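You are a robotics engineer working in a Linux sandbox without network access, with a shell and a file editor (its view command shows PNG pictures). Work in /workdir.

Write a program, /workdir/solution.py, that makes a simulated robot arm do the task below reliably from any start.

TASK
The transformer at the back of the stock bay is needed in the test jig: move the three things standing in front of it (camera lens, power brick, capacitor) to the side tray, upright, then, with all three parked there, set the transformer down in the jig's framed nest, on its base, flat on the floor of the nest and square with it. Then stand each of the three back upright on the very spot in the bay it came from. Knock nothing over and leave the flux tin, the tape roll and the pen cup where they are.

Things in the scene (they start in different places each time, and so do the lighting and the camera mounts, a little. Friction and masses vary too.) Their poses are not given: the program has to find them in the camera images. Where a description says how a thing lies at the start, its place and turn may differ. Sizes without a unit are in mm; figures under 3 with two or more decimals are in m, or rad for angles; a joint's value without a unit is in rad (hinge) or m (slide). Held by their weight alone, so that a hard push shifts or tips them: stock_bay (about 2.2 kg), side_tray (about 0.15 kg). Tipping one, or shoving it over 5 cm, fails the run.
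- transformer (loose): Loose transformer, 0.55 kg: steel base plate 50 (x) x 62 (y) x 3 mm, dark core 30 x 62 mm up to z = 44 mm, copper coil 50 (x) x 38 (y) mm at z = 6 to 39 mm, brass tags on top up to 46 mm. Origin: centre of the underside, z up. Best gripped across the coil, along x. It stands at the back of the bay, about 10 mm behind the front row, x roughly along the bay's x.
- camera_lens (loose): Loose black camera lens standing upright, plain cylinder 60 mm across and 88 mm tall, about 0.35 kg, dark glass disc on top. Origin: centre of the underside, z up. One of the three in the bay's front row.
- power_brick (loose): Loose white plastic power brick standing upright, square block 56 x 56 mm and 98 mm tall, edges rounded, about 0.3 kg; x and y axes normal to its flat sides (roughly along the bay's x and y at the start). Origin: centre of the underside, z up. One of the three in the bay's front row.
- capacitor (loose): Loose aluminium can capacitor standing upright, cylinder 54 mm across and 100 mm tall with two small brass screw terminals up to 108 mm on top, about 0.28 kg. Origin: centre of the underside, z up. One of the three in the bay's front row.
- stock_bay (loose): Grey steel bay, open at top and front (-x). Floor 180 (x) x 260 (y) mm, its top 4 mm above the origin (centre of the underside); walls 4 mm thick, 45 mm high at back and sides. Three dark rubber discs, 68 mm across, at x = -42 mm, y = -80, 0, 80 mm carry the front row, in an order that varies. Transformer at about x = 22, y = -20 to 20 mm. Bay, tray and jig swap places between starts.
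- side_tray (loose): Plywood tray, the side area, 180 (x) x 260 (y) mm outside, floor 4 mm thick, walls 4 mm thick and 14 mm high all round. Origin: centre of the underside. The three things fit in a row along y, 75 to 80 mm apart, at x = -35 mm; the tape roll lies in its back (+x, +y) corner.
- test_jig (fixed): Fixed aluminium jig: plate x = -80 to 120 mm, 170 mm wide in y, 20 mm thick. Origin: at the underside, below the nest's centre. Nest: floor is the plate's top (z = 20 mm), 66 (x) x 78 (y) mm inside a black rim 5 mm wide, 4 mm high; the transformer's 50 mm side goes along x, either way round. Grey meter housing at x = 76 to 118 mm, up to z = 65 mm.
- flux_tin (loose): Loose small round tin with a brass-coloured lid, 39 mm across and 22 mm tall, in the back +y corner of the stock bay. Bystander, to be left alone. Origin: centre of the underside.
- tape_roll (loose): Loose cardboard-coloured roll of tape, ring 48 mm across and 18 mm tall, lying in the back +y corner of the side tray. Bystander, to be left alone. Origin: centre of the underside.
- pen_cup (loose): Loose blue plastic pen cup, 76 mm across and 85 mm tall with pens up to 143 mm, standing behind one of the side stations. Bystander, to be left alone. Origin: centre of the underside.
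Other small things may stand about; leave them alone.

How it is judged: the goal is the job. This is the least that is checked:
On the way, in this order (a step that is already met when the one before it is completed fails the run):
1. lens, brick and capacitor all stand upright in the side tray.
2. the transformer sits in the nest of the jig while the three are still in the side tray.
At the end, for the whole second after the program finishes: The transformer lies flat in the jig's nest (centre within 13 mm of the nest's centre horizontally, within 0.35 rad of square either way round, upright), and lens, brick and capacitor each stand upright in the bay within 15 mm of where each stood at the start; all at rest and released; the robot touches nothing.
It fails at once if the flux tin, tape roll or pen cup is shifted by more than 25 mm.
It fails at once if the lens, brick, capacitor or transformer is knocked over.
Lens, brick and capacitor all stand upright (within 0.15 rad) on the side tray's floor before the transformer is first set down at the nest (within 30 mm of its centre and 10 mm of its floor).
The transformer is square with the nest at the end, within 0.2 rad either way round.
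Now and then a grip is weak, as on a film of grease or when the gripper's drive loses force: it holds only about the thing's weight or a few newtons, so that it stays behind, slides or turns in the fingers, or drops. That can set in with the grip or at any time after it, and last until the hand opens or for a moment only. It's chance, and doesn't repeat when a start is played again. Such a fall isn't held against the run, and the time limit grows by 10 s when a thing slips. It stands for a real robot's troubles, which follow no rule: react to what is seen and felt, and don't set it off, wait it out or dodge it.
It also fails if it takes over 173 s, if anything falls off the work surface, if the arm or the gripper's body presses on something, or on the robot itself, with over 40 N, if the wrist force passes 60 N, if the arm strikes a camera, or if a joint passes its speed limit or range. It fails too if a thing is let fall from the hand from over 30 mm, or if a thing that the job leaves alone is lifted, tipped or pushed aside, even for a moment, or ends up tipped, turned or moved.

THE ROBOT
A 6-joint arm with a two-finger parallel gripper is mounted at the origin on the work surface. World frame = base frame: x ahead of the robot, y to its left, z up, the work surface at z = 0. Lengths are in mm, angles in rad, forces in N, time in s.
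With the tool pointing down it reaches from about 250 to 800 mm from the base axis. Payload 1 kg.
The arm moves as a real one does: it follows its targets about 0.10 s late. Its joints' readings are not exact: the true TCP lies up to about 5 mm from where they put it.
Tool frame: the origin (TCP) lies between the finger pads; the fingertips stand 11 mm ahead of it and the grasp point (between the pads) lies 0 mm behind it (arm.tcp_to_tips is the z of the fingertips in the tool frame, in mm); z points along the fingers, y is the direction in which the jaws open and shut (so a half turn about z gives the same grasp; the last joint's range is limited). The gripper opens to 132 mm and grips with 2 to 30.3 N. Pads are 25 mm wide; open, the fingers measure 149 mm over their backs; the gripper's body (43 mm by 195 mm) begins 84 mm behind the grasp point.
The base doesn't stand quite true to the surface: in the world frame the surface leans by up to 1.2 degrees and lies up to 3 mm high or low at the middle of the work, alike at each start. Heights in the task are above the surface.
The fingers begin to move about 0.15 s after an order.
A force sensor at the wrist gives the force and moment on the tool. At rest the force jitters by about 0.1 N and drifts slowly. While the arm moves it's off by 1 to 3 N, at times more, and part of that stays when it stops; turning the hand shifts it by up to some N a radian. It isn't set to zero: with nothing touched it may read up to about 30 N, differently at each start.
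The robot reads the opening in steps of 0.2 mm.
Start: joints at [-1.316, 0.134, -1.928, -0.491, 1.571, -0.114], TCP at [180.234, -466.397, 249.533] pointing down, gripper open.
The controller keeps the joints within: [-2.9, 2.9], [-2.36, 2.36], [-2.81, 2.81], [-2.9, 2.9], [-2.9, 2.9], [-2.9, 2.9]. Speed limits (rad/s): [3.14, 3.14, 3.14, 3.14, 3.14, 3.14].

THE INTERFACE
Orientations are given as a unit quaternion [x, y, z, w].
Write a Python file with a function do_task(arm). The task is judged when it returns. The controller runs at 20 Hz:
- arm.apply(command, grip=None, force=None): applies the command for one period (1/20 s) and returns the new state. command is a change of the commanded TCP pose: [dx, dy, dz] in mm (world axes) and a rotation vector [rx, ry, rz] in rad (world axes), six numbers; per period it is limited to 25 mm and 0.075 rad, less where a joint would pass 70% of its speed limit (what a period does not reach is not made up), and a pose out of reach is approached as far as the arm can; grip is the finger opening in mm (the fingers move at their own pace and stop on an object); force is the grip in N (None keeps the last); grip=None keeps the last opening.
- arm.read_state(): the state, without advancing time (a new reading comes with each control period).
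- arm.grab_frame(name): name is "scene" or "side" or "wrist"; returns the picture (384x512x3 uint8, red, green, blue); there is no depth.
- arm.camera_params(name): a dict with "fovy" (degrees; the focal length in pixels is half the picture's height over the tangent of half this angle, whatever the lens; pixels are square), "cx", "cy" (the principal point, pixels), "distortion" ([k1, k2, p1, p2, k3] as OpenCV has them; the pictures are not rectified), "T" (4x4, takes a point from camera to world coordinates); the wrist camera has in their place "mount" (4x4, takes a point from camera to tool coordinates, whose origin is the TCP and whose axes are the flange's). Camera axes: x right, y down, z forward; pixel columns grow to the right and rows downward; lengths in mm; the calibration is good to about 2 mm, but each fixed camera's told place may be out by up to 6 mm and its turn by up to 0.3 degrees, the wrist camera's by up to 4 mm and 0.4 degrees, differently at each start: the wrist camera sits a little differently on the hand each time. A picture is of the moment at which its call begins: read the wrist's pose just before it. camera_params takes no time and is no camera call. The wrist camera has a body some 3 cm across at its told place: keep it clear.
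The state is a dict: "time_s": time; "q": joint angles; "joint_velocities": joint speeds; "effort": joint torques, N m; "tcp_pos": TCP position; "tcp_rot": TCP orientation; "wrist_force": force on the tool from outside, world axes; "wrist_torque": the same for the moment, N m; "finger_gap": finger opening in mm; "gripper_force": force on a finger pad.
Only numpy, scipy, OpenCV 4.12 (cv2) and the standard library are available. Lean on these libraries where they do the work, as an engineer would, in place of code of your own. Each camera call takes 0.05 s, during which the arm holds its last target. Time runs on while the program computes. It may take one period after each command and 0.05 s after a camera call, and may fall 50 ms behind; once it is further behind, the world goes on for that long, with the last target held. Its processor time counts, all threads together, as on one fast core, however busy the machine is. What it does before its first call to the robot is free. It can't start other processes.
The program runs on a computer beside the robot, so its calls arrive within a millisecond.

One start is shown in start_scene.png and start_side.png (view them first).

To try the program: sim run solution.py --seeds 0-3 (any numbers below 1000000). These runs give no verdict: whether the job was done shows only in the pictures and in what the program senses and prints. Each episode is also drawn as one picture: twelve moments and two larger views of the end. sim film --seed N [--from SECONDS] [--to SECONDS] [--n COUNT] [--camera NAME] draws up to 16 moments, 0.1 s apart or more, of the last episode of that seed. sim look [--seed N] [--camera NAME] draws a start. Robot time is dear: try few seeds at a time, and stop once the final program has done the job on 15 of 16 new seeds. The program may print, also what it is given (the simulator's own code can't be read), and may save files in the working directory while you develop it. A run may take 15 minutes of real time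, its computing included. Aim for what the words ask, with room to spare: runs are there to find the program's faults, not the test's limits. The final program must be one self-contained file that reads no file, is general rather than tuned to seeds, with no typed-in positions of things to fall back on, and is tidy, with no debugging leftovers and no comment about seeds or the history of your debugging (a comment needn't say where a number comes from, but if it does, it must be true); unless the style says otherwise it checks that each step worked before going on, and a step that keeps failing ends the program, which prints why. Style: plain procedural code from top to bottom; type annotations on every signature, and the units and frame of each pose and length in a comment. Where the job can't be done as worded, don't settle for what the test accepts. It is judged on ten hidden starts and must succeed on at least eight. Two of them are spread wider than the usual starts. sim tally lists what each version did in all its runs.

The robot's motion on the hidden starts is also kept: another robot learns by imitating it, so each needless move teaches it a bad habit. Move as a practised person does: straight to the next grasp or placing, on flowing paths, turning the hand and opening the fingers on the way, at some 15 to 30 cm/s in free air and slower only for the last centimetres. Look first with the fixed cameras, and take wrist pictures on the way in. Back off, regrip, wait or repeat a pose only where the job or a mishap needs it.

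View /workdir/start_scene.png

View /workdir/start_side.png

```bash
cd /workdir; ls -la; sim --help; sim run --help; sim look --help; sim film --help; nproc; python3 -V
```

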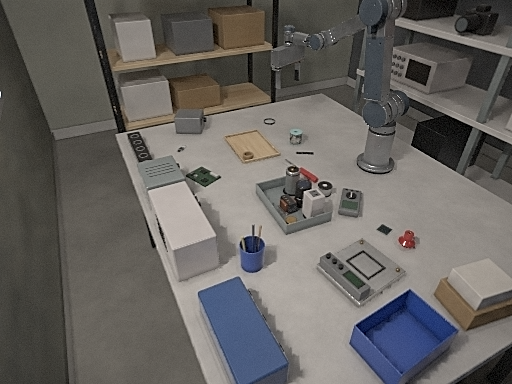

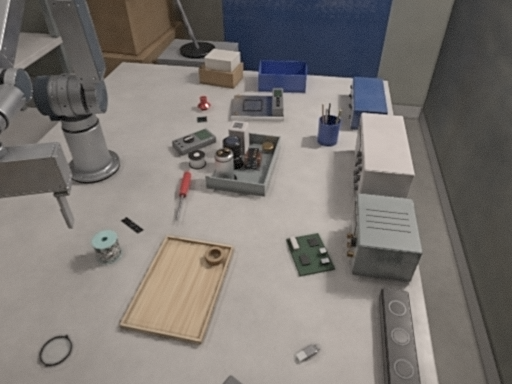

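```text
total 564
drwxr-xr-x  3 agent agent   4096 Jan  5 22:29 .
drwxr-xr-x 23 root  root    4096 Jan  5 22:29 ..
drwxr-xr-x  2 agent agent   4096 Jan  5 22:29 pics
-rw-r--r--  1 agent agent 304930 Jan  1  1970 start_scene.png
-rw-r--r--  1 agent agent 257972 Jan  1  1970 start_side.png
usage: sim [-h] {run,look,film,tally} ...

positional arguments:
  {run,look,film,tally}

options:
  -h, --help            show this help message and exit
usage: sim run [-h] [--seeds SEEDS] [--film] program

positional arguments:
  program

options:
  -h, --help     show this help message and exit
  --seeds SEEDS
  --film
usage: sim look [-h] [--seed SEED] [--camera CAMERA]

options:
  -h, --help       show this help message and exit
  --seed SEED
  --camera CAMERA
usage: sim film [-h] [--seed SEED] [--from START] [--to STOP] [--n N]
                [--camera CAMERA]

options:
  -h, --help       show this help message and exit
  --seed SEED
  --from START
  --to STOP
  --n N
  --camera CAMERA
4
Python 3.13.15
```

```bash
cd /workdir; mkdir -p d; cat > probe0.py <<'E'
import numpy as np, cv2, pickle, time
def do_task(arm):
    s=arm.read_state(); print(s)
    out={'s':s}
    for n in ['scene','side','wrist']:
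        p=arm.camera_params(n); print(n,p)
        out[n]=(p,[arm.grab_frame(n) for _ in range(3)])
    print(arm.tcp_to_tips, [a for a in dir(arm) if a[0]!='_'])
    pickle.dump(out,open('d/p0_%d.pkl'%time.time_ns(),'wb'))
E
time sim run probe0.py --seeds 0-1; ls d pics; sim look --seed 2; sim look --seed 3 --camera wrist; sim tally; python3 -c "import cv2,scipy,matplotlib"
```

```text
seed 0: ran (1.75 s)
  peaks (forces smoothed over 0.04 s; joint_speed as a share of its limit): {'wrist_N': 0.01, 'joint_speed': 0.0}
  printed:
    {'time_s': 0.0, 'q': array([-1.31581207,  0.13448233, -1.92929672, -0.49062831,  1.57080124,
           -0.11381682]), 'joint_velocities': array([ 0.00041484, -0.00027878, -0.00119819, -0.00097891, -0.00080843,
           -0.00025252]), 'effort': array([ 1.27258584e-01, -1.72529362e+01,  9.43365854e+00, -1.94943204e+00,
           -8.52140972e-03,  1.32351447e-02]), 'tcp_pos': array([ 180.08425726, -465.84685911,  248.60274509]), 'tcp_rot': array([ 8.24771332e-01, -5.65465175e-01, -8.87432240e-04, -7.73482920e-04]), 'wrist_force': array([  8.92125083,  17.42956141, -29.21256191]), 'wrist_torque': array([ 0.56486716, -0.03116714,  0.15486158]), 'gripper_force': 0.0, 'finger_gap': 131.879}
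    scene {'fovy': 56.932352285247454, 'cx': 258.2810932376812, 'cy': 190.60467164382013, 'distortion': array([0.00616153, 0.        , 0.        , 0.        , 0.        ]), 'T': array([[-8.91077623e-01,  2.76776876e-01, -3.59687684e-01,
             1.03786779e+03],
           [ 4.53838583e-01,  5.37554132e-01, -7.10680024e-01,
             9.64038117e+02],
           [-3.34819619e-03, -7.96511215e-01, -6.04614484e-01,
             8.53069187e+02],
           [ 0.00000000e+00,  0.00000000e+00,  0.00000000e+00,
             1.00000000e+00]])}
    side {'fovy': 51.81113033959072, 'cx': 260.63996523986134, 'cy': 181.38402929881352, 'distortion': array([-0.00517351,  0.        ,  0.        ,  0.        ,  0.        ]), 'T': array([[ 9.87412113e-01,  1.06277025e-01, -1.17143130e-01,
             6.96361555e+02],
           [ 1.57993418e-01, -6.27877242e-01,  7.62107767e-01,
            -8.90021750e+02],
           [ 7.44304042e-03, -7.71022284e-01, -6.36764665e-01,
             7.59469398e+02],
           [ 0.00000000e+00,  0.00000000e+00,  0.00000000e+00,
             1.00000000e+00]])}
    wrist {'fovy': 64.22136000224428, 'cx': 254.45674535250848, 'cy': 191.40823257395712, 'distortion': array([-0.02181187,  0.        ,  0.        ,  0.        ,  0.        ]), 'mount': array([[-6.07637589e-04, -9.68274934e-01, -2.49886540e-01,
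             6.88665984e+01],
           [ 9.99999772e-01, -6.62064849e-04,  1.33754093e-04,
             1.61933608e+01],
           [-2.94951829e-04, -2.49886402e-01,  9.68275116e-01,
            -1.44448581e+02],
           [ 0.00000000e+00,  0.00000000e+00,  0.00000000e+00,
             1.00000000e+00]])}
    11.0 ['IKError', 'apply', 'camera_params', 'grab_frame', 'read_state', 'tcp_to_tips']
seed 1: ran (1.75 s)
  peaks (forces smoothed over 0.04 s; joint_speed as a share of its limit): {'wrist_N': 0.01, 'joint_speed': 0.0}
  printed:
    {'time_s': 0.0, 'q': array([-1.31580413,  0.1344896 , -1.92930779, -0.49063622,  1.57080348,
           -0.11379582]), 'joint_velocities': array([-0.0001633 ,  0.00012877, -0.00107488, -0.00066575,  0.00080035,
            0.00047697]), 'effort': array([  0.13443053, -17.29630494,   9.45002742,  -1.94452048,
             0.02802525,   0.03080446]), 'tcp_pos': array([ 180.0877945 , -465.84298906,  248.5954086 ]), 'tcp_rot': array([ 8.24767633e-01, -5.65470559e-01, -8.90653152e-04, -7.77740860e-04]), 'wrist_force': array([  2.67371328, -16.41439333,  -7.52741164]), 'wrist_torque': array([0.04831251, 0.00174294, 0.02666773]), 'gripper_force': 0.0, 'finger_gap': 131.879}
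    scene {'fovy': 56.932352285247454, 'cx': 258.2810932376812, 'cy': 190.60467164382013, 'distortion': array([0.00616153, 0.        , 0.        , 0.        , 0.        ]), 'T': array([[-8.84988741e-01,  2.82925706e-01, -3.69794502e-01,
             1.04117963e+03],
           [ 4.65570652e-01,  5.27069982e-01, -7.10943881e-01,
             9.39654208e+02],
           [-6.23671830e-03, -8.01342797e-01, -5.98172905e-01,
             8.16731774e+02],
           [ 0.00000000e+00,  0.00000000e+00,  0.00000000e+00,
             1.00000000e+00]])}
    side {'fovy': 51.81113033959072, 'cx': 260.63996523986134, 'cy': 181.38402929881352, 'distortion': array([-0.00517351,  0.        ,  0.        ,  0.        ,  0.        ]), 'T': array([[ 9.90544423e-01,  7.13133039e-02, -1.17201358e-01,
             6.95523758e+02],
           [ 1.35465436e-01, -6.43528724e-01,  7.53339164e-01,
            -8.75054487e+02],
           [-2.16993356e-02, -7.62092641e-01, -6.47104277e-01,
             7.74671668e+02],
           [ 0.00000000e+00,  0.00000000e+00,  0.00000000e+00,
             1.00000000e+00]])}
    wrist {'fovy': 64.22136000224428, 'cx': 254.45674535250848, 'cy': 191.40823257395712, 'distortion': array([-0.02181187,  0.        ,  0.        ,  0.        ,  0.        ]), 'mount': array([[-6.07637589e-04, -9.68274934e-01, -2.49886540e-01,
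             6.88666942e+01],
           [ 9.99999772e-01, -6.62064849e-04,  1.33754093e-04,
             1.61924379e+01],
           [-2.94951829e-04, -2.49886402e-01,  9.68275116e-01,
            -1.44448976e+02],
           [ 0.00000000e+00,  0.00000000e+00,  0.00000000e+00,
             1.00000000e+00]])}
    11.0 ['IKError', 'apply', 'camera_params', 'grab_frame', 'read_state', 'tcp_to_tips']
2 run
d:
p0_1799188203724274685.pkl
p0_1799188203792197094.pkl

pics:
picture: /workdir/pics/look_1.png
picture: /workdir/pics/look_2.png
version 1, probe0.py: 2 runs, on seeds 0-1; peak wrist force 0 N, highest fall 0 mm, largest shift of a thing to be left alone 0 mm
The program as it stands hasn't run.

real	0m4.272s
user	0m0.031s
sys	0m0.005s
Traceback (most recent call last):
  File "<string>", line 1, in <module>
    import cv2,scipy,matplotlib
ModuleNotFoundError: No module named 'matplotlib'
```

View /workdir/pics/look_1.png

View /workdir/pics/look_2.png

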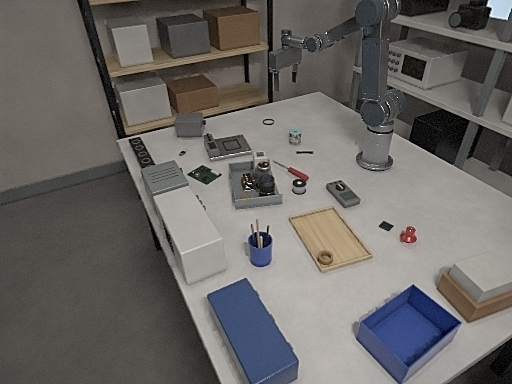

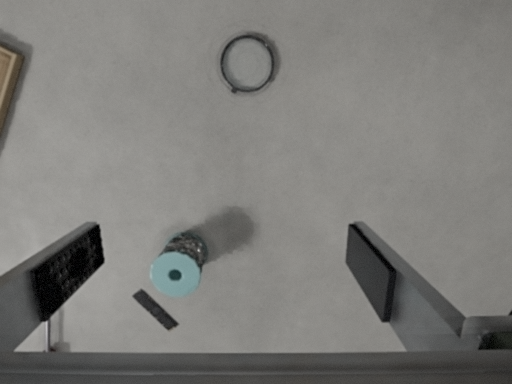

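```bash
cd /workdir; i=0; for f in $(ls d/p0_*); do python3 - $f <<'E'
import pickle,sys,os
o=pickle.load(open(sys.argv[1],'rb')); os.rename(sys.argv[1],'d/s%d.pkl'%(0 if o['scene'][0]['T'][1,3]>960 else 1))
E
done
for s in $(seq 2 15); do sim run probe0.py --seeds $s >/dev/null; mv d/p0_* d/s$s.pkl; done
cat > top.py <<'E'
import numpy as np, cv2, pickle
def proj(p,T,P):
    f=192/np.tan(np.radians(p['fovy'])/2)
    c=(P-T[:3,3])@T[:3,:3]; x=c[...,:2]/c[...,2:]; r=(x*x).sum(-1,keepdims=True)
    return (x*(1+p['distortion'][0]*r)*f+[p['cx'],p['cy']]).astype(np.float32)
if __name__=='__main__':
  X,Y=np.meshgrid(np.arange(850,50,-2.5),np.arange(700,-700,-2.5),indexing='ij')
  P=np.stack([X,Y,0*X+10],-1)
  for k in range(4):
    rows=[]
    for s in range(4*k,4*k+4):
        o=pickle.load(open(f'd/s{s}.pkl','rb'))
        rows.append(np.hstack([cv2.remap(np.mean(o[n][1],0).astype(np.uint8),proj(o[n][0],o[n][0]['T'],P),None,cv2.INTER_CUBIC) for n in('scene','side')]))
    cv2.imwrite(f'pics/top{k}.png',np.vstack(rows)[...,::-1])
E
python3 top.py
```

View /workdir/pics/top0.png

View /workdir/pics/top1.png

View /workdir/pics/top2.png

View /workdir/pics/top3.png

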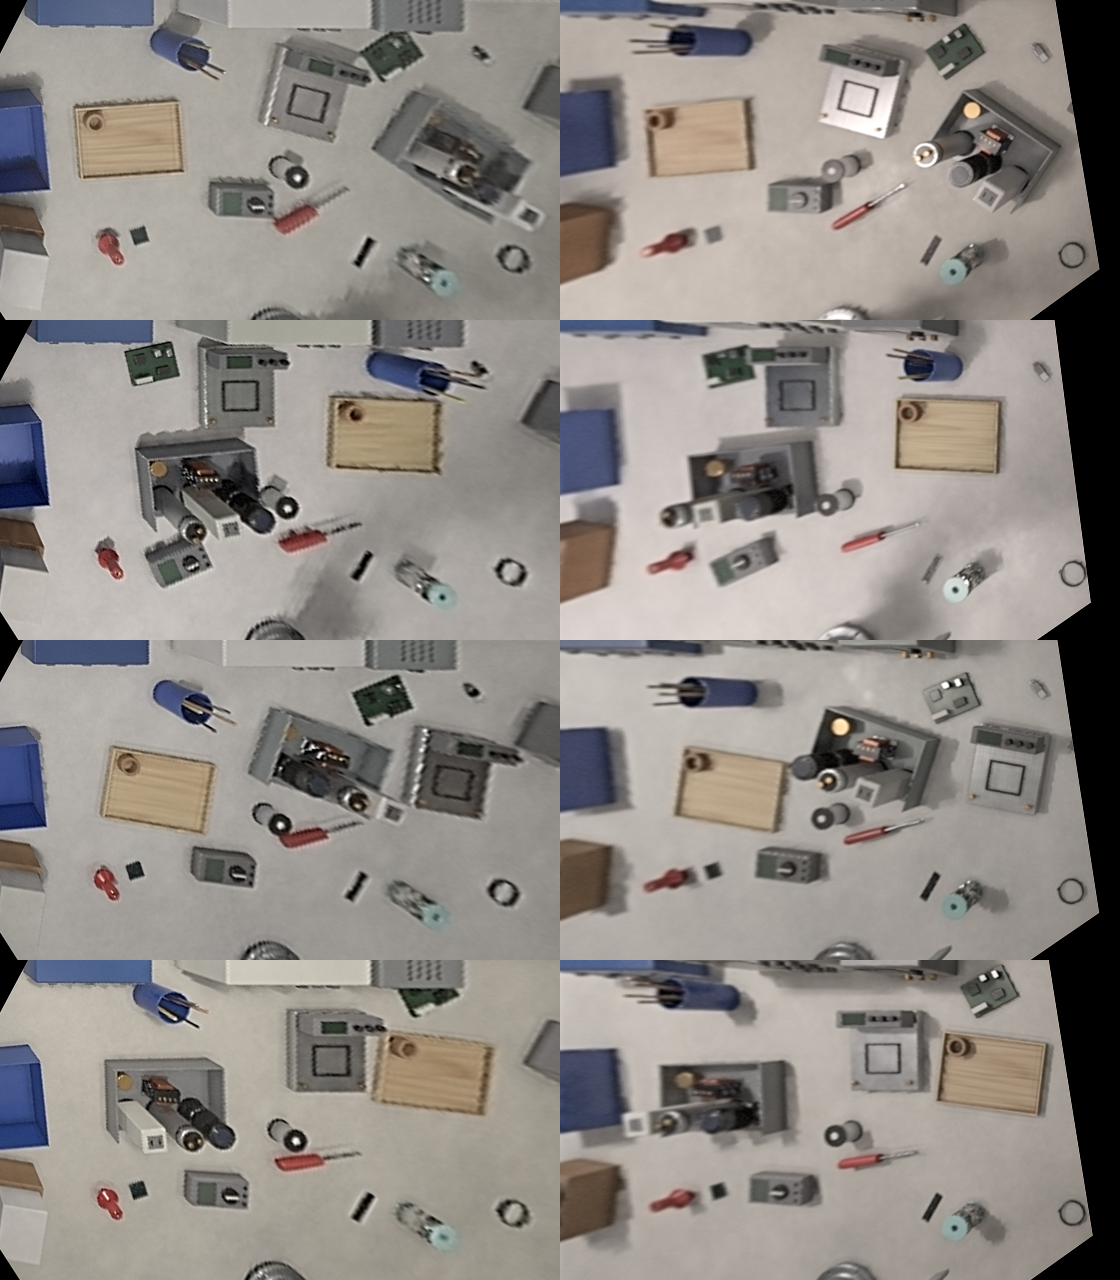

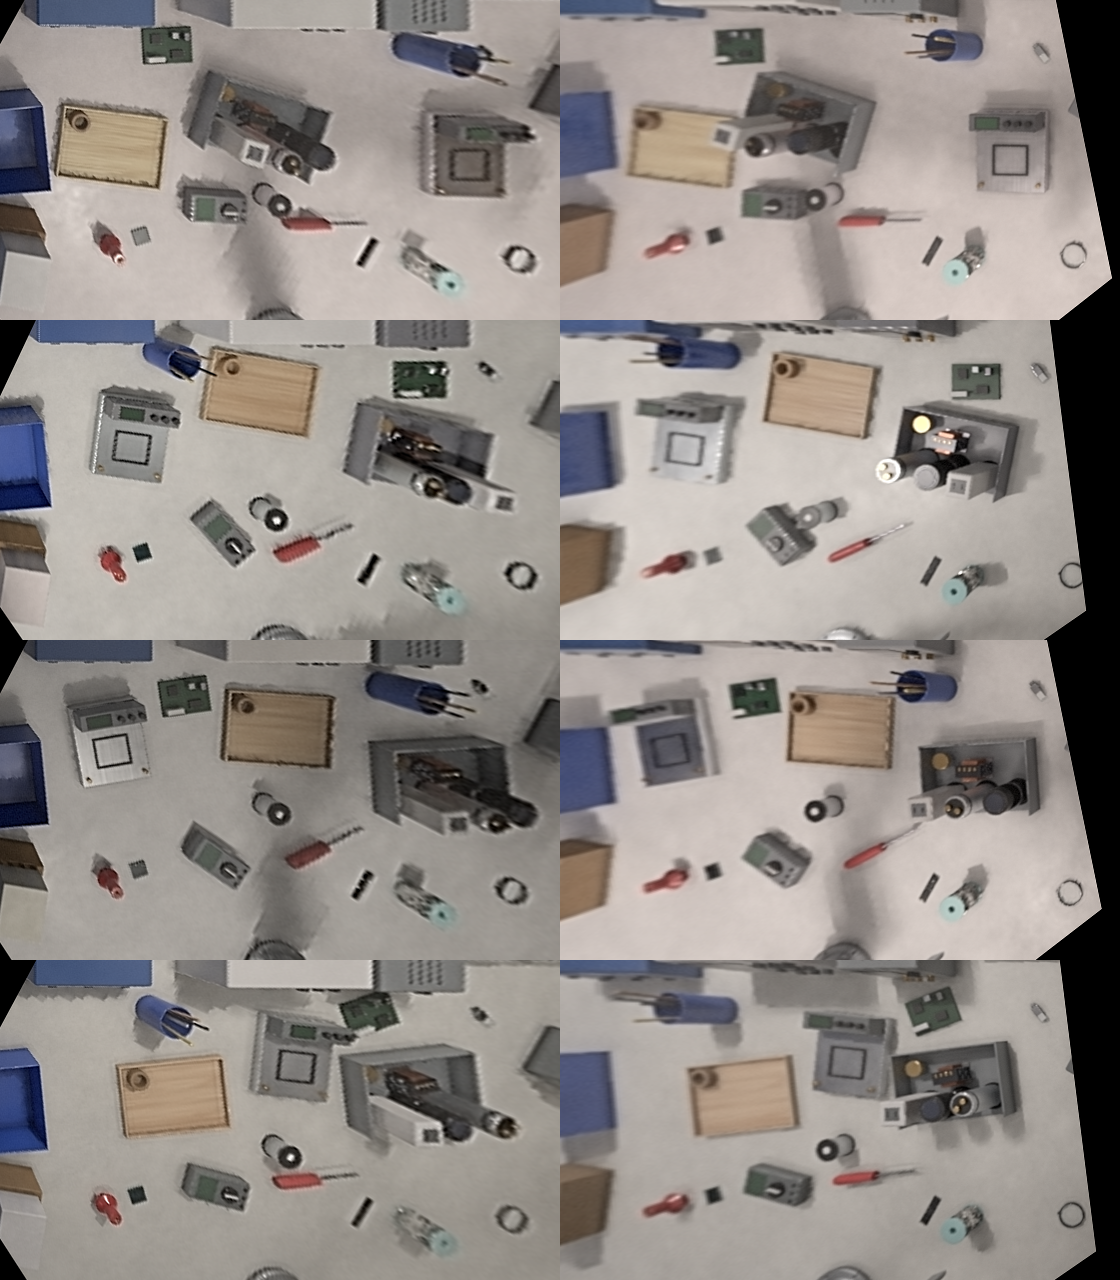

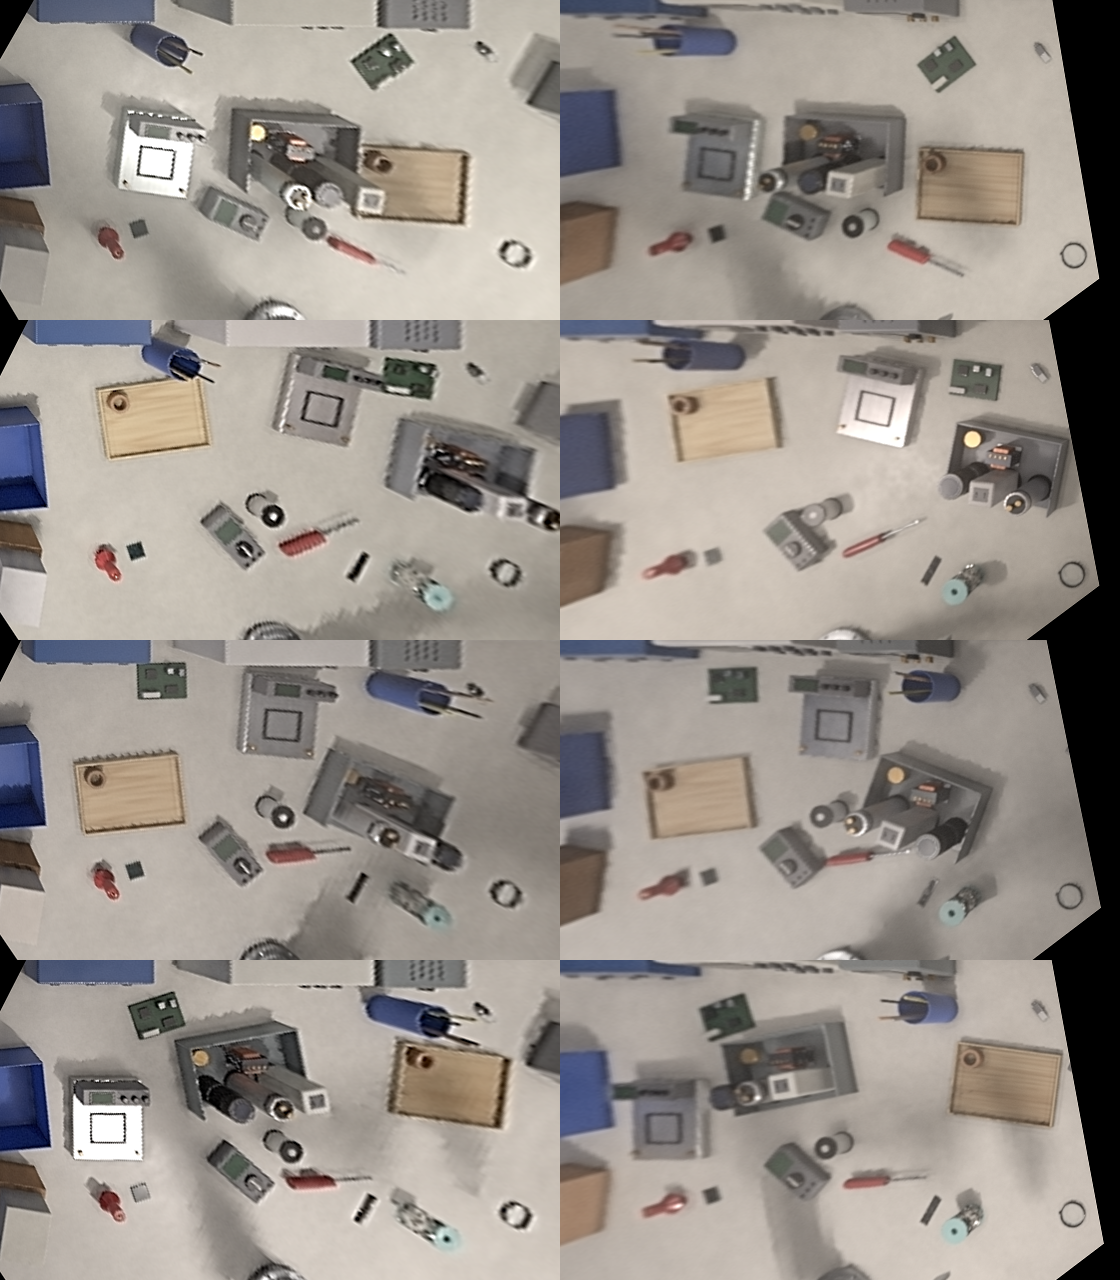

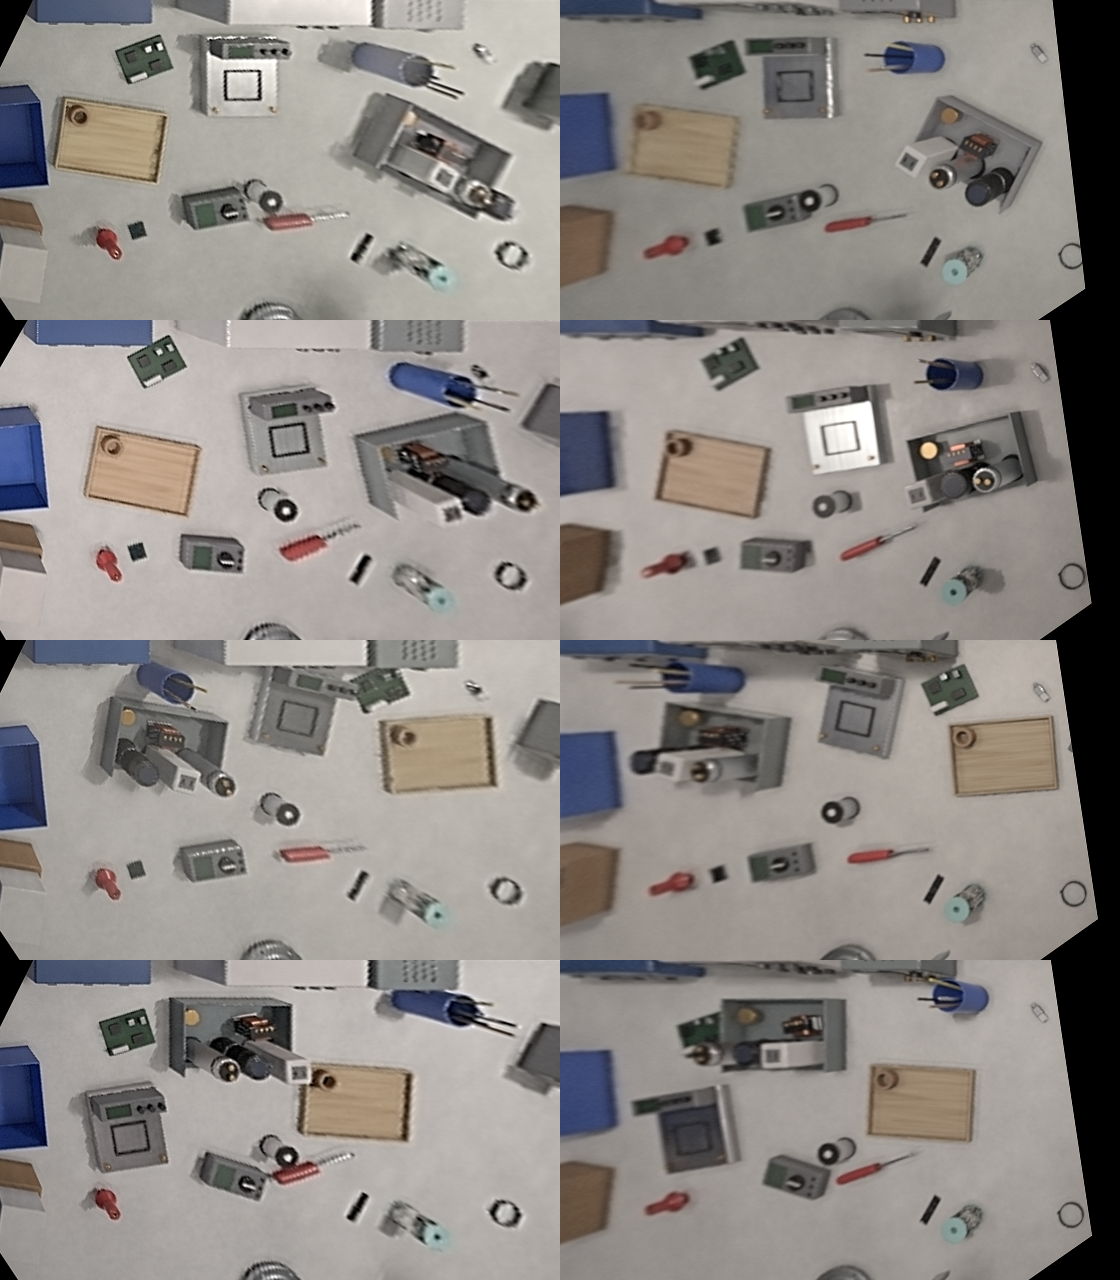

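```bash
cd /workdir; cat > probe1.py <<'E'
import numpy as np, cv2, pickle, time
from scipy.spatial.transform import Rotation as R
def do_task(arm):
    s=arm.read_state(); P=s['tcp_pos'].copy(); Q=R.from_quat(s['tcp_rot'])
    shots=[];log=[]
    def shot():
        s=arm.read_state(); shots.append((s,arm.grab_frame('wrist')))
    def go(p,yaw,grip=None,mid=False):
        nonlocal P,Q
        p=np.array(p,float); q=R.from_euler('z',yaw)*R.from_euler('x',np.pi)
        rv=(q*Q.inv()).as_rotvec(); n=int(max(np.linalg.norm(p-P)/9,np.linalg.norm(rv)/.04,10))
        u=(1-np.cos(np.linspace(0,np.pi,n+1)))/2
        for i,d in enumerate(np.diff(u)):
            log.append((P+(p-P)*u[i+1],arm.apply(np.r_[(p-P)*d,rv*d],grip)))
            if mid and i==int(n*.65): shot()
        P,Q=p,q
        for _ in range(8): log.append((P,arm.apply(np.zeros(6))))
        shot()
    go([525,-80,230],-1.85,100,True); go([525,-80,140],-1.85,90); go([525,-80,200],-1.85,60)
    go([450,300,200],-1.7,20,True); go([505,-420,200],-1.65,70,True); go([505,-420,100],-1.65,50)
    pickle.dump((arm.camera_params('wrist'),shots,log),open('d/p1.pkl','wb'))
E
sim run probe1.py --seeds 2; python3 - <<'E'
import pickle,numpy as np,cv2
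np.set_printoptions(precision=2,suppress=True,linewidth=170)
p,sh,log=pickle.load(open('d/p1.pkl','rb'))
im=[s[1] for s in sh]
cv2.imwrite('pics/a.png',np.vstack([np.hstack(im[i:i+3]) for i in (0,3,6)])[...,::-1])
cv2.imwrite('pics/b.png',cv2.resize(im[2],None,fx=3,fy=3,interpolation=cv2.INTER_CUBIC)[...,::-1])
for c,s in log[:110:2]: print(round(s['time_s'],2),c,s['tcp_pos']-c,s['wrist_force'],s['finger_gap'],s['q'][5].round(2))
for s,_ in sh: print(s['tcp_pos'],s['q'])
E
```

View /workdir/pics/a.png

View /workdir/pics/b.png

```text
seed 2: ran (14.7 s)
  peaks (forces smoothed over 0.04 s; joint_speed as a share of its limit): {'wrist_N': 1.45, 'joint_speed': 0.32}
seed 2 drawn, picture: /workdir/pics/film_17_2.png
1 run
0.05 [ 180.35 -465.55  248.58] [-0.27 -0.29  0.01] [ -0.68  -6.37 -25.08] 131.879 -0.11
0.15 [ 182.44 -463.21  248.47] [-2.35 -2.61  0.17] [ -1.11  -6.32 -25.33] 131.879 -0.11
0.25 [ 186.6  -458.56  248.25] [-4.8  -5.8   1.25] [ -0.64  -7.31 -24.27] 116.831 -0.1
0.35 [ 192.77 -451.66  247.91] [-6.43 -7.59  1.38] [ -1.94  -7.2  -25.47] 102.41 -0.08
0.45 [ 200.88 -442.59  247.48] [-7.77 -9.06  1.31] [ -0.3   -7.45 -26.13] 100.32000000000001 -0.05
0.55 [ 210.83 -431.46  246.94] [ -9.24 -10.84   1.45] [ -0.27  -5.98 -24.21] 100.111 -0.02
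0.65 [ 222.5  -418.4   246.31] [-10.8  -12.66   1.59] [ -2.04  -5.3  -24.76] 99.902 0.03
0.75 [ 235.75 -403.58  245.6 ] [-12.28 -14.33   1.69] [ -0.47  -7.49 -25.52] 99.902 0.09
0.85 [ 250.41 -387.18  244.8 ] [-13.6  -15.83   1.79] [ -0.63  -6.94 -24.81] 99.902 0.15
0.95 [ 266.32 -369.38  243.95] [-14.77 -17.14   1.88] [ -1.07  -6.9  -24.75] 99.902 0.22
1.05 [ 283.27 -350.42  243.03] [-15.74 -18.25   1.96] [ -0.77  -7.62 -24.59] 99.902 0.3
1.15 [ 301.07 -330.51  242.07] [-16.52 -19.14   2.03] [ -1.19  -7.87 -22.86] 99.902 0.39
1.25 [ 319.48 -309.91  241.08] [-17.09 -19.8    2.09] [ -1.1   -7.71 -26.17] 99.902 0.48
1.35 [ 338.3  -288.85  240.07] [-17.46 -20.21   2.14] [ -2.75  -7.34 -27.26] 99.902 0.57
1.45 [ 357.3  -267.61  239.04] [-17.66 -20.34   2.68] [ -0.44  -6.05 -27.71] 99.902 0.67
1.55 [ 376.23 -246.42  238.02] [-18.2  -19.66   3.66] [ -0.19  -5.83 -26.22] 99.902 0.77
1.65 [ 394.88 -225.56  237.02] [-19.25 -18.26   2.23] [ -1.36  -6.38 -25.55] 99.902 0.87
1.75 [ 413.01 -205.28  236.04] [-18.86 -17.82   2.21] [ -0.98  -8.02 -25.53] 99.902 0.97
1.85 [ 430.41 -185.81  235.1 ] [-18.21 -17.24   2.34] [ -0.32  -6.46 -25.92] 99.902 1.06
2.0 [ 446.87 -167.4   234.21] [-11.78  -9.93   1.96] [ -2.27  -5.3  -25.42] 99.902 1.17
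2.1 [ 462.18 -150.28  233.39] [-16.16 -14.64   2.12] [ -0.55  -6.91 -25.99] 99.902 1.23
2.2 [ 476.16 -134.64  232.63] [-15.31 -14.29   2.45] [ -1.18  -5.06 -26.24] 99.902 1.3
2.3 [ 488.64 -120.68  231.96] [-13.48 -12.7    2.63] [  0.73  -6.73 -25.09] 99.902 1.37
2.4 [ 499.46 -108.57  231.38] [-11.59 -10.97   2.81] [ -2.61  -6.09 -24.71] 99.902 1.43
2.5 [508.51 -98.45 230.89] [-9.94 -9.06  2.72] [ -0.93  -6.99 -25.14] 99.902 1.48
2.6 [515.66 -90.45 230.5 ] [-8.18 -7.05  2.63] [ -0.6   -6.59 -24.67] 99.902 1.52
2.7 [520.83 -84.67 230.23] [-6.33 -5.01  2.55] [ -1.48  -7.07 -25.18] 99.902 1.55
2.8 [523.95 -81.17 230.06] [-4.03 -3.16  2.24] [ -1.49  -6.84 -26.26] 99.902 1.57
2.9 [525. -80. 230.] [-1.56 -1.34  1.71] [ -1.54  -6.08 -25.45] 99.902 1.59
3.0 [525. -80. 230.] [-0.36 -0.46  1.23] [ -0.82  -6.97 -25.02] 99.902 1.59
3.1 [525. -80. 230.] [-0.24 -0.5   1.05] [ -1.1   -6.91 -25.3 ] 99.902 1.59
3.2 [525. -80. 230.] [-0.12 -0.55  1.06] [ -1.11  -7.06 -25.01] 99.902 1.59
3.3 [525. -80. 230.] [-0.   -0.58  1.04] [ -0.91  -7.12 -25.08] 99.902 1.59
3.45 [525.   -80.   221.41] [ 0.17 -0.62  9.02] [ -1.78  -6.56 -25.04] 99.902 1.59
3.55 [525.   -80.   198.91] [ 3.6  -1.54 25.77] [  0.07  -6.4  -23.26] 95.095 1.59
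3.65 [525.   -80.   171.09] [ 3.6  -1.54 31.18] [ -0.55  -8.72 -24.3 ] 90.706 1.59
3.75 [525.   -80.   148.59] [ 2.26 -1.19 24.7 ] [ -1.45  -6.48 -24.41] 90.07900000000001 1.59
3.85 [525. -80. 140.] [ 0.87 -0.83  9.99] [ -2.    -6.79 -23.95] 90.07900000000001 1.59
3.95 [525. -80. 140.] [ 0.32 -0.68  0.69] [ -0.65  -6.59 -25.57] 90.07900000000001 1.59
4.05 [525. -80. 140.] [ 1.27 -0.92  1.15] [ -0.35  -7.23 -25.17] 90.07900000000001 1.59
4.15 [525. -80. 140.] [ 1.13 -0.89  1.01] [ -1.24  -6.86 -24.74] 90.07900000000001 1.59
4.25 [525. -80. 140.] [ 0.53 -0.73  0.45] [ -0.97  -6.81 -24.89] 90.07900000000001 1.59
4.4 [525.   -80.   145.73] [ 0.32 -0.68 -5.07] [ -1.11  -6.95 -25.38] 90.07900000000001 1.59
4.5 [525.   -80.   160.73] [ -2.41   0.04 -16.04] [ -2.63  -5.59 -24.76] 84.854 1.59
4.6 [525.   -80.   179.27] [ -2.99   0.2  -20.23] [ -0.72  -6.88 -24.72] 65.626 1.59
4.7 [525.   -80.   194.27] [ -1.74  -0.13 -15.73] [ -1.    -7.77 -23.12] 60.61000000000001 1.59
4.8 [525. -80. 200.] [-0.78 -0.38 -5.86] [ -0.32  -6.15 -24.82] 59.983000000000004 1.59
4.9 [525. -80. 200.] [-0.36 -0.49  0.3 ] [ -0.94  -7.05 -24.53] 59.983000000000004 1.59
5.0 [525. -80. 200.] [-0.85 -0.36  0.09] [ -1.17  -6.93 -25.78] 59.983000000000004 1.59
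5.1 [525. -80. 200.] [-0.74 -0.39  0.26] [ -0.62  -7.13 -25.58] 59.983000000000004 1.59
5.2 [525. -80. 200.] [-0.28 -0.52  0.78] [ -0.86  -6.77 -25.45] 59.983000000000004 1.59
5.35 [524.6  -77.98 200.  ] [ 0.35 -2.39  1.  ] [ -1.09  -6.97 -25.15] 59.983000000000004 1.59
5.45 [523.41 -71.94 200.  ] [ 1.86 -6.28  1.03] [ -1.24  -7.49 -25.24] 54.758 1.6
5.55 [521.45 -62.04 200.  ] [  3.46 -10.12   1.52] [ -1.64  -7.03 -24.62] 33.858 1.6
5.65 [518.77 -48.46 200.  ] [  3.35 -13.13   1.1 ] [ -1.35  -6.66 -25.64] 21.736 1.62
[ 420.93 -193.27  236.97] [-0.55  0.06 -2.06 -0.55  1.57  1.11]
[525.   -80.58 231.04] [-0.26  0.24 -1.86 -0.53  1.57  1.59]
[525.53 -80.73 140.45] [-0.26  0.41 -1.97 -0.8   1.57  1.59]
[524.72 -80.52 200.78] [-0.26  0.29 -1.91 -0.62  1.57  1.59]
[473.35 172.74 202.53] [ 0.24  0.22 -1.99 -0.64  1.57  1.99]
[450.11 299.31 201.  ] [ 0.48  0.31 -1.87 -0.61  1.57  2.18]
[ 487.42 -212.56  202.53] [-0.52  0.29 -1.91 -0.63  1.57  1.15]
[ 505.14 -420.44  201.11] [-0.78  0.59 -1.44 -0.46  1.57  0.87]
[ 505.34 -420.64  100.22] [-0.78  0.74 -1.53 -0.7   1.57  0.87]
```

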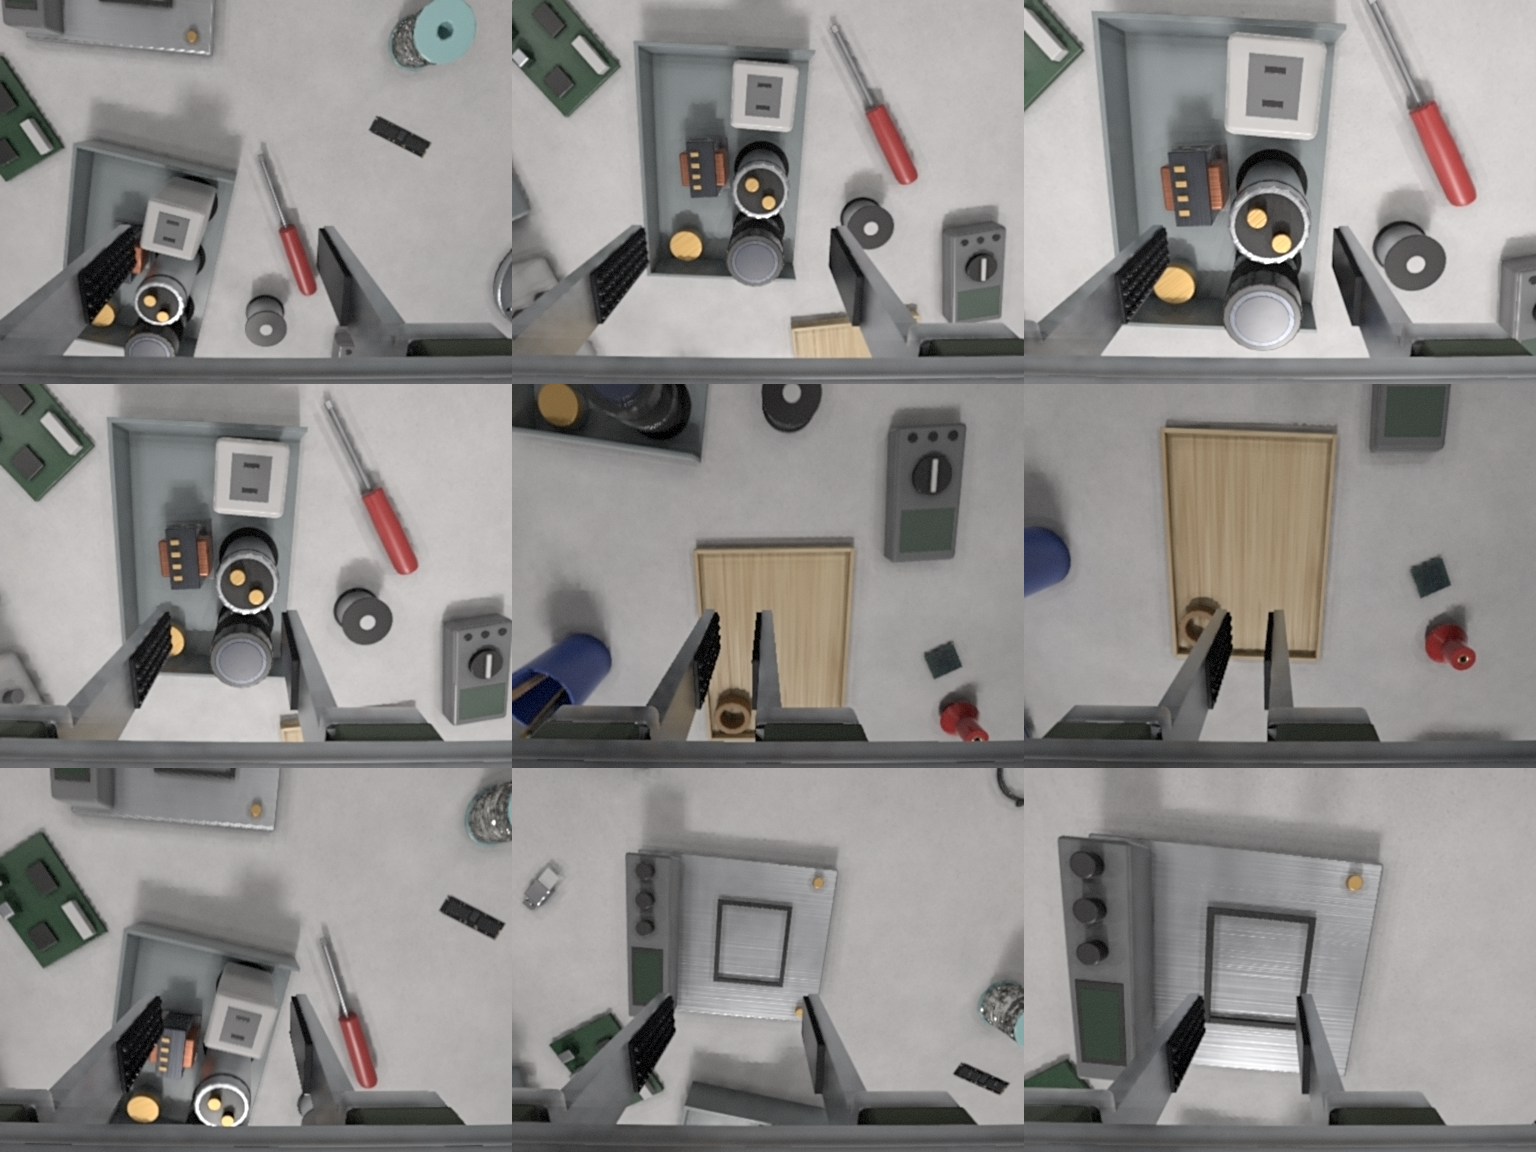

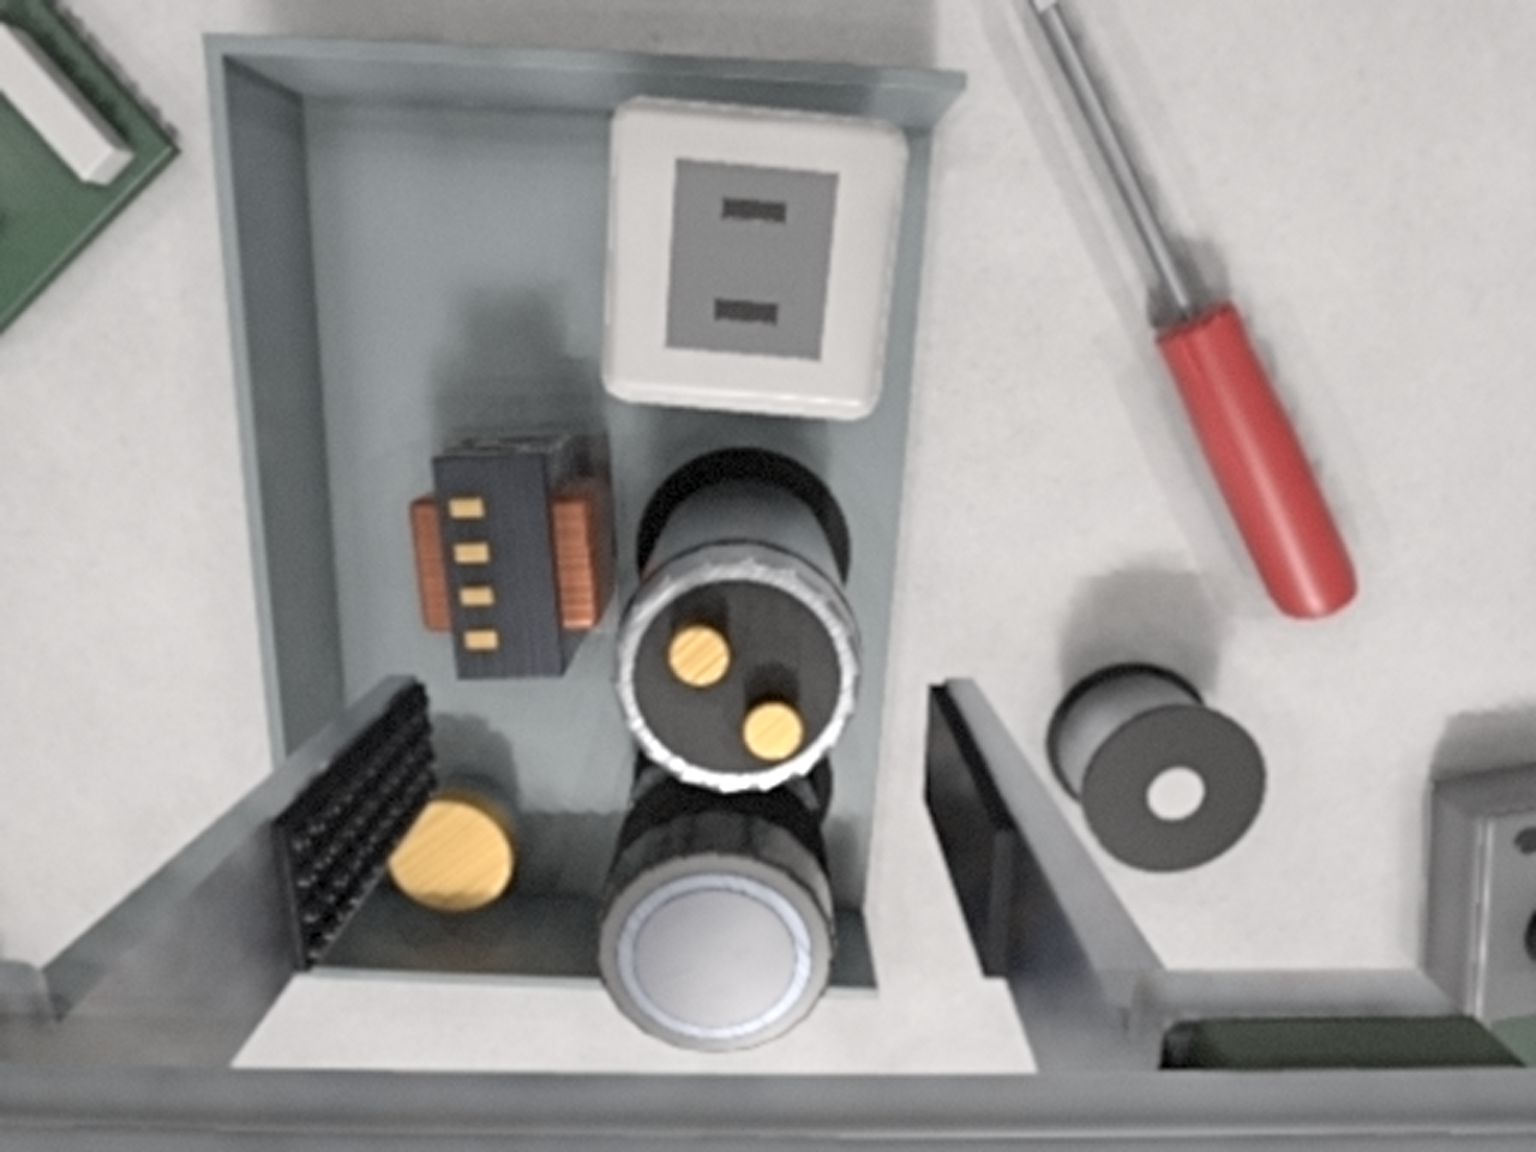

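```bash
cd /workdir; cat > m.py <<'E'
import pickle,numpy as np,cv2
from top import proj
from scipy.spatial.transform import Rotation as R
p,sh,log=pickle.load(open('d/p1.pkl','rb'))
def T(s):
    M=np.eye(4);M[:3,:3]=R.from_quat(s['tcp_rot']).as_matrix();M[:3,3]=s['tcp_pos'];return M@p['mount']
f=192/np.tan(np.radians(p['fovy'])/2)
def ray(s,u,v):
    x=np.array([u-p['cx'],v-p['cy']])/f; x/=1+p['distortion'][0]*x@x
    t=T(s);return t[:3,3],t[:3,:3]@np.r_[x,1]
s,im=sh[2]; out=[]
for (u,v,z) in [(752,260,104),(737,675,106),(715,955,94),(502,567,48)]:
    o,d=ray(s,u/3-.33,v/3-.33); c=o+d*(z-o[2])/d[2]; print(c)
    a,b=np.meshgrid(np.arange(-40,40,.2),np.arange(40,-40,-.2))
    P=np.stack([a,b,0*a],-1)@R.from_euler('z',-.3).as_matrix().T+c
    r=cv2.remap(im,proj(p,T(s),P),None,cv2.INTER_CUBIC); r[::50,::5]=(255,0,0); r[::5,::50]=(255,0,0); out.append(r)
rows=[np.hstack(out)]
L=[]
for k in range(8):
    o=pickle.load(open(f'd/s{k}.pkl','rb')); q,ims=o['wrist']; im=cv2.resize(ims[0],None,fx=3,fy=3,interpolation=cv2.INTER_CUBIC)
    im=(255*(im/255)**.6).astype(np.uint8)
    for y in(-66,66):
        c=proj(q,q['mount'],np.array([[12.5,y,11],[-12.5,y,11],[-12.5,y,-25],[12.5,y,-25.]]))
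        cv2.polylines(im,[(c*3+1).round().astype(np.int32)],True,(255,0,0))
    L.append(np.hstack([im[630:1000,90:320],im[630:1000,1020:1190]]))
rows+=[np.hstack(L[:4]),np.hstack(L[4:])]
cv2.imwrite('pics/a.png',np.vstack(rows)[...,::-1])
E
python3 m.py
```

View /workdir/pics/a.png

```text
[ 489.12050331 -156.94613274  104.        ]
[514.97067389 -79.18592361 106.        ]
[542.04025619  -7.57380448  94.        ]
[ 574.16722515 -105.36893813   48.        ]
```

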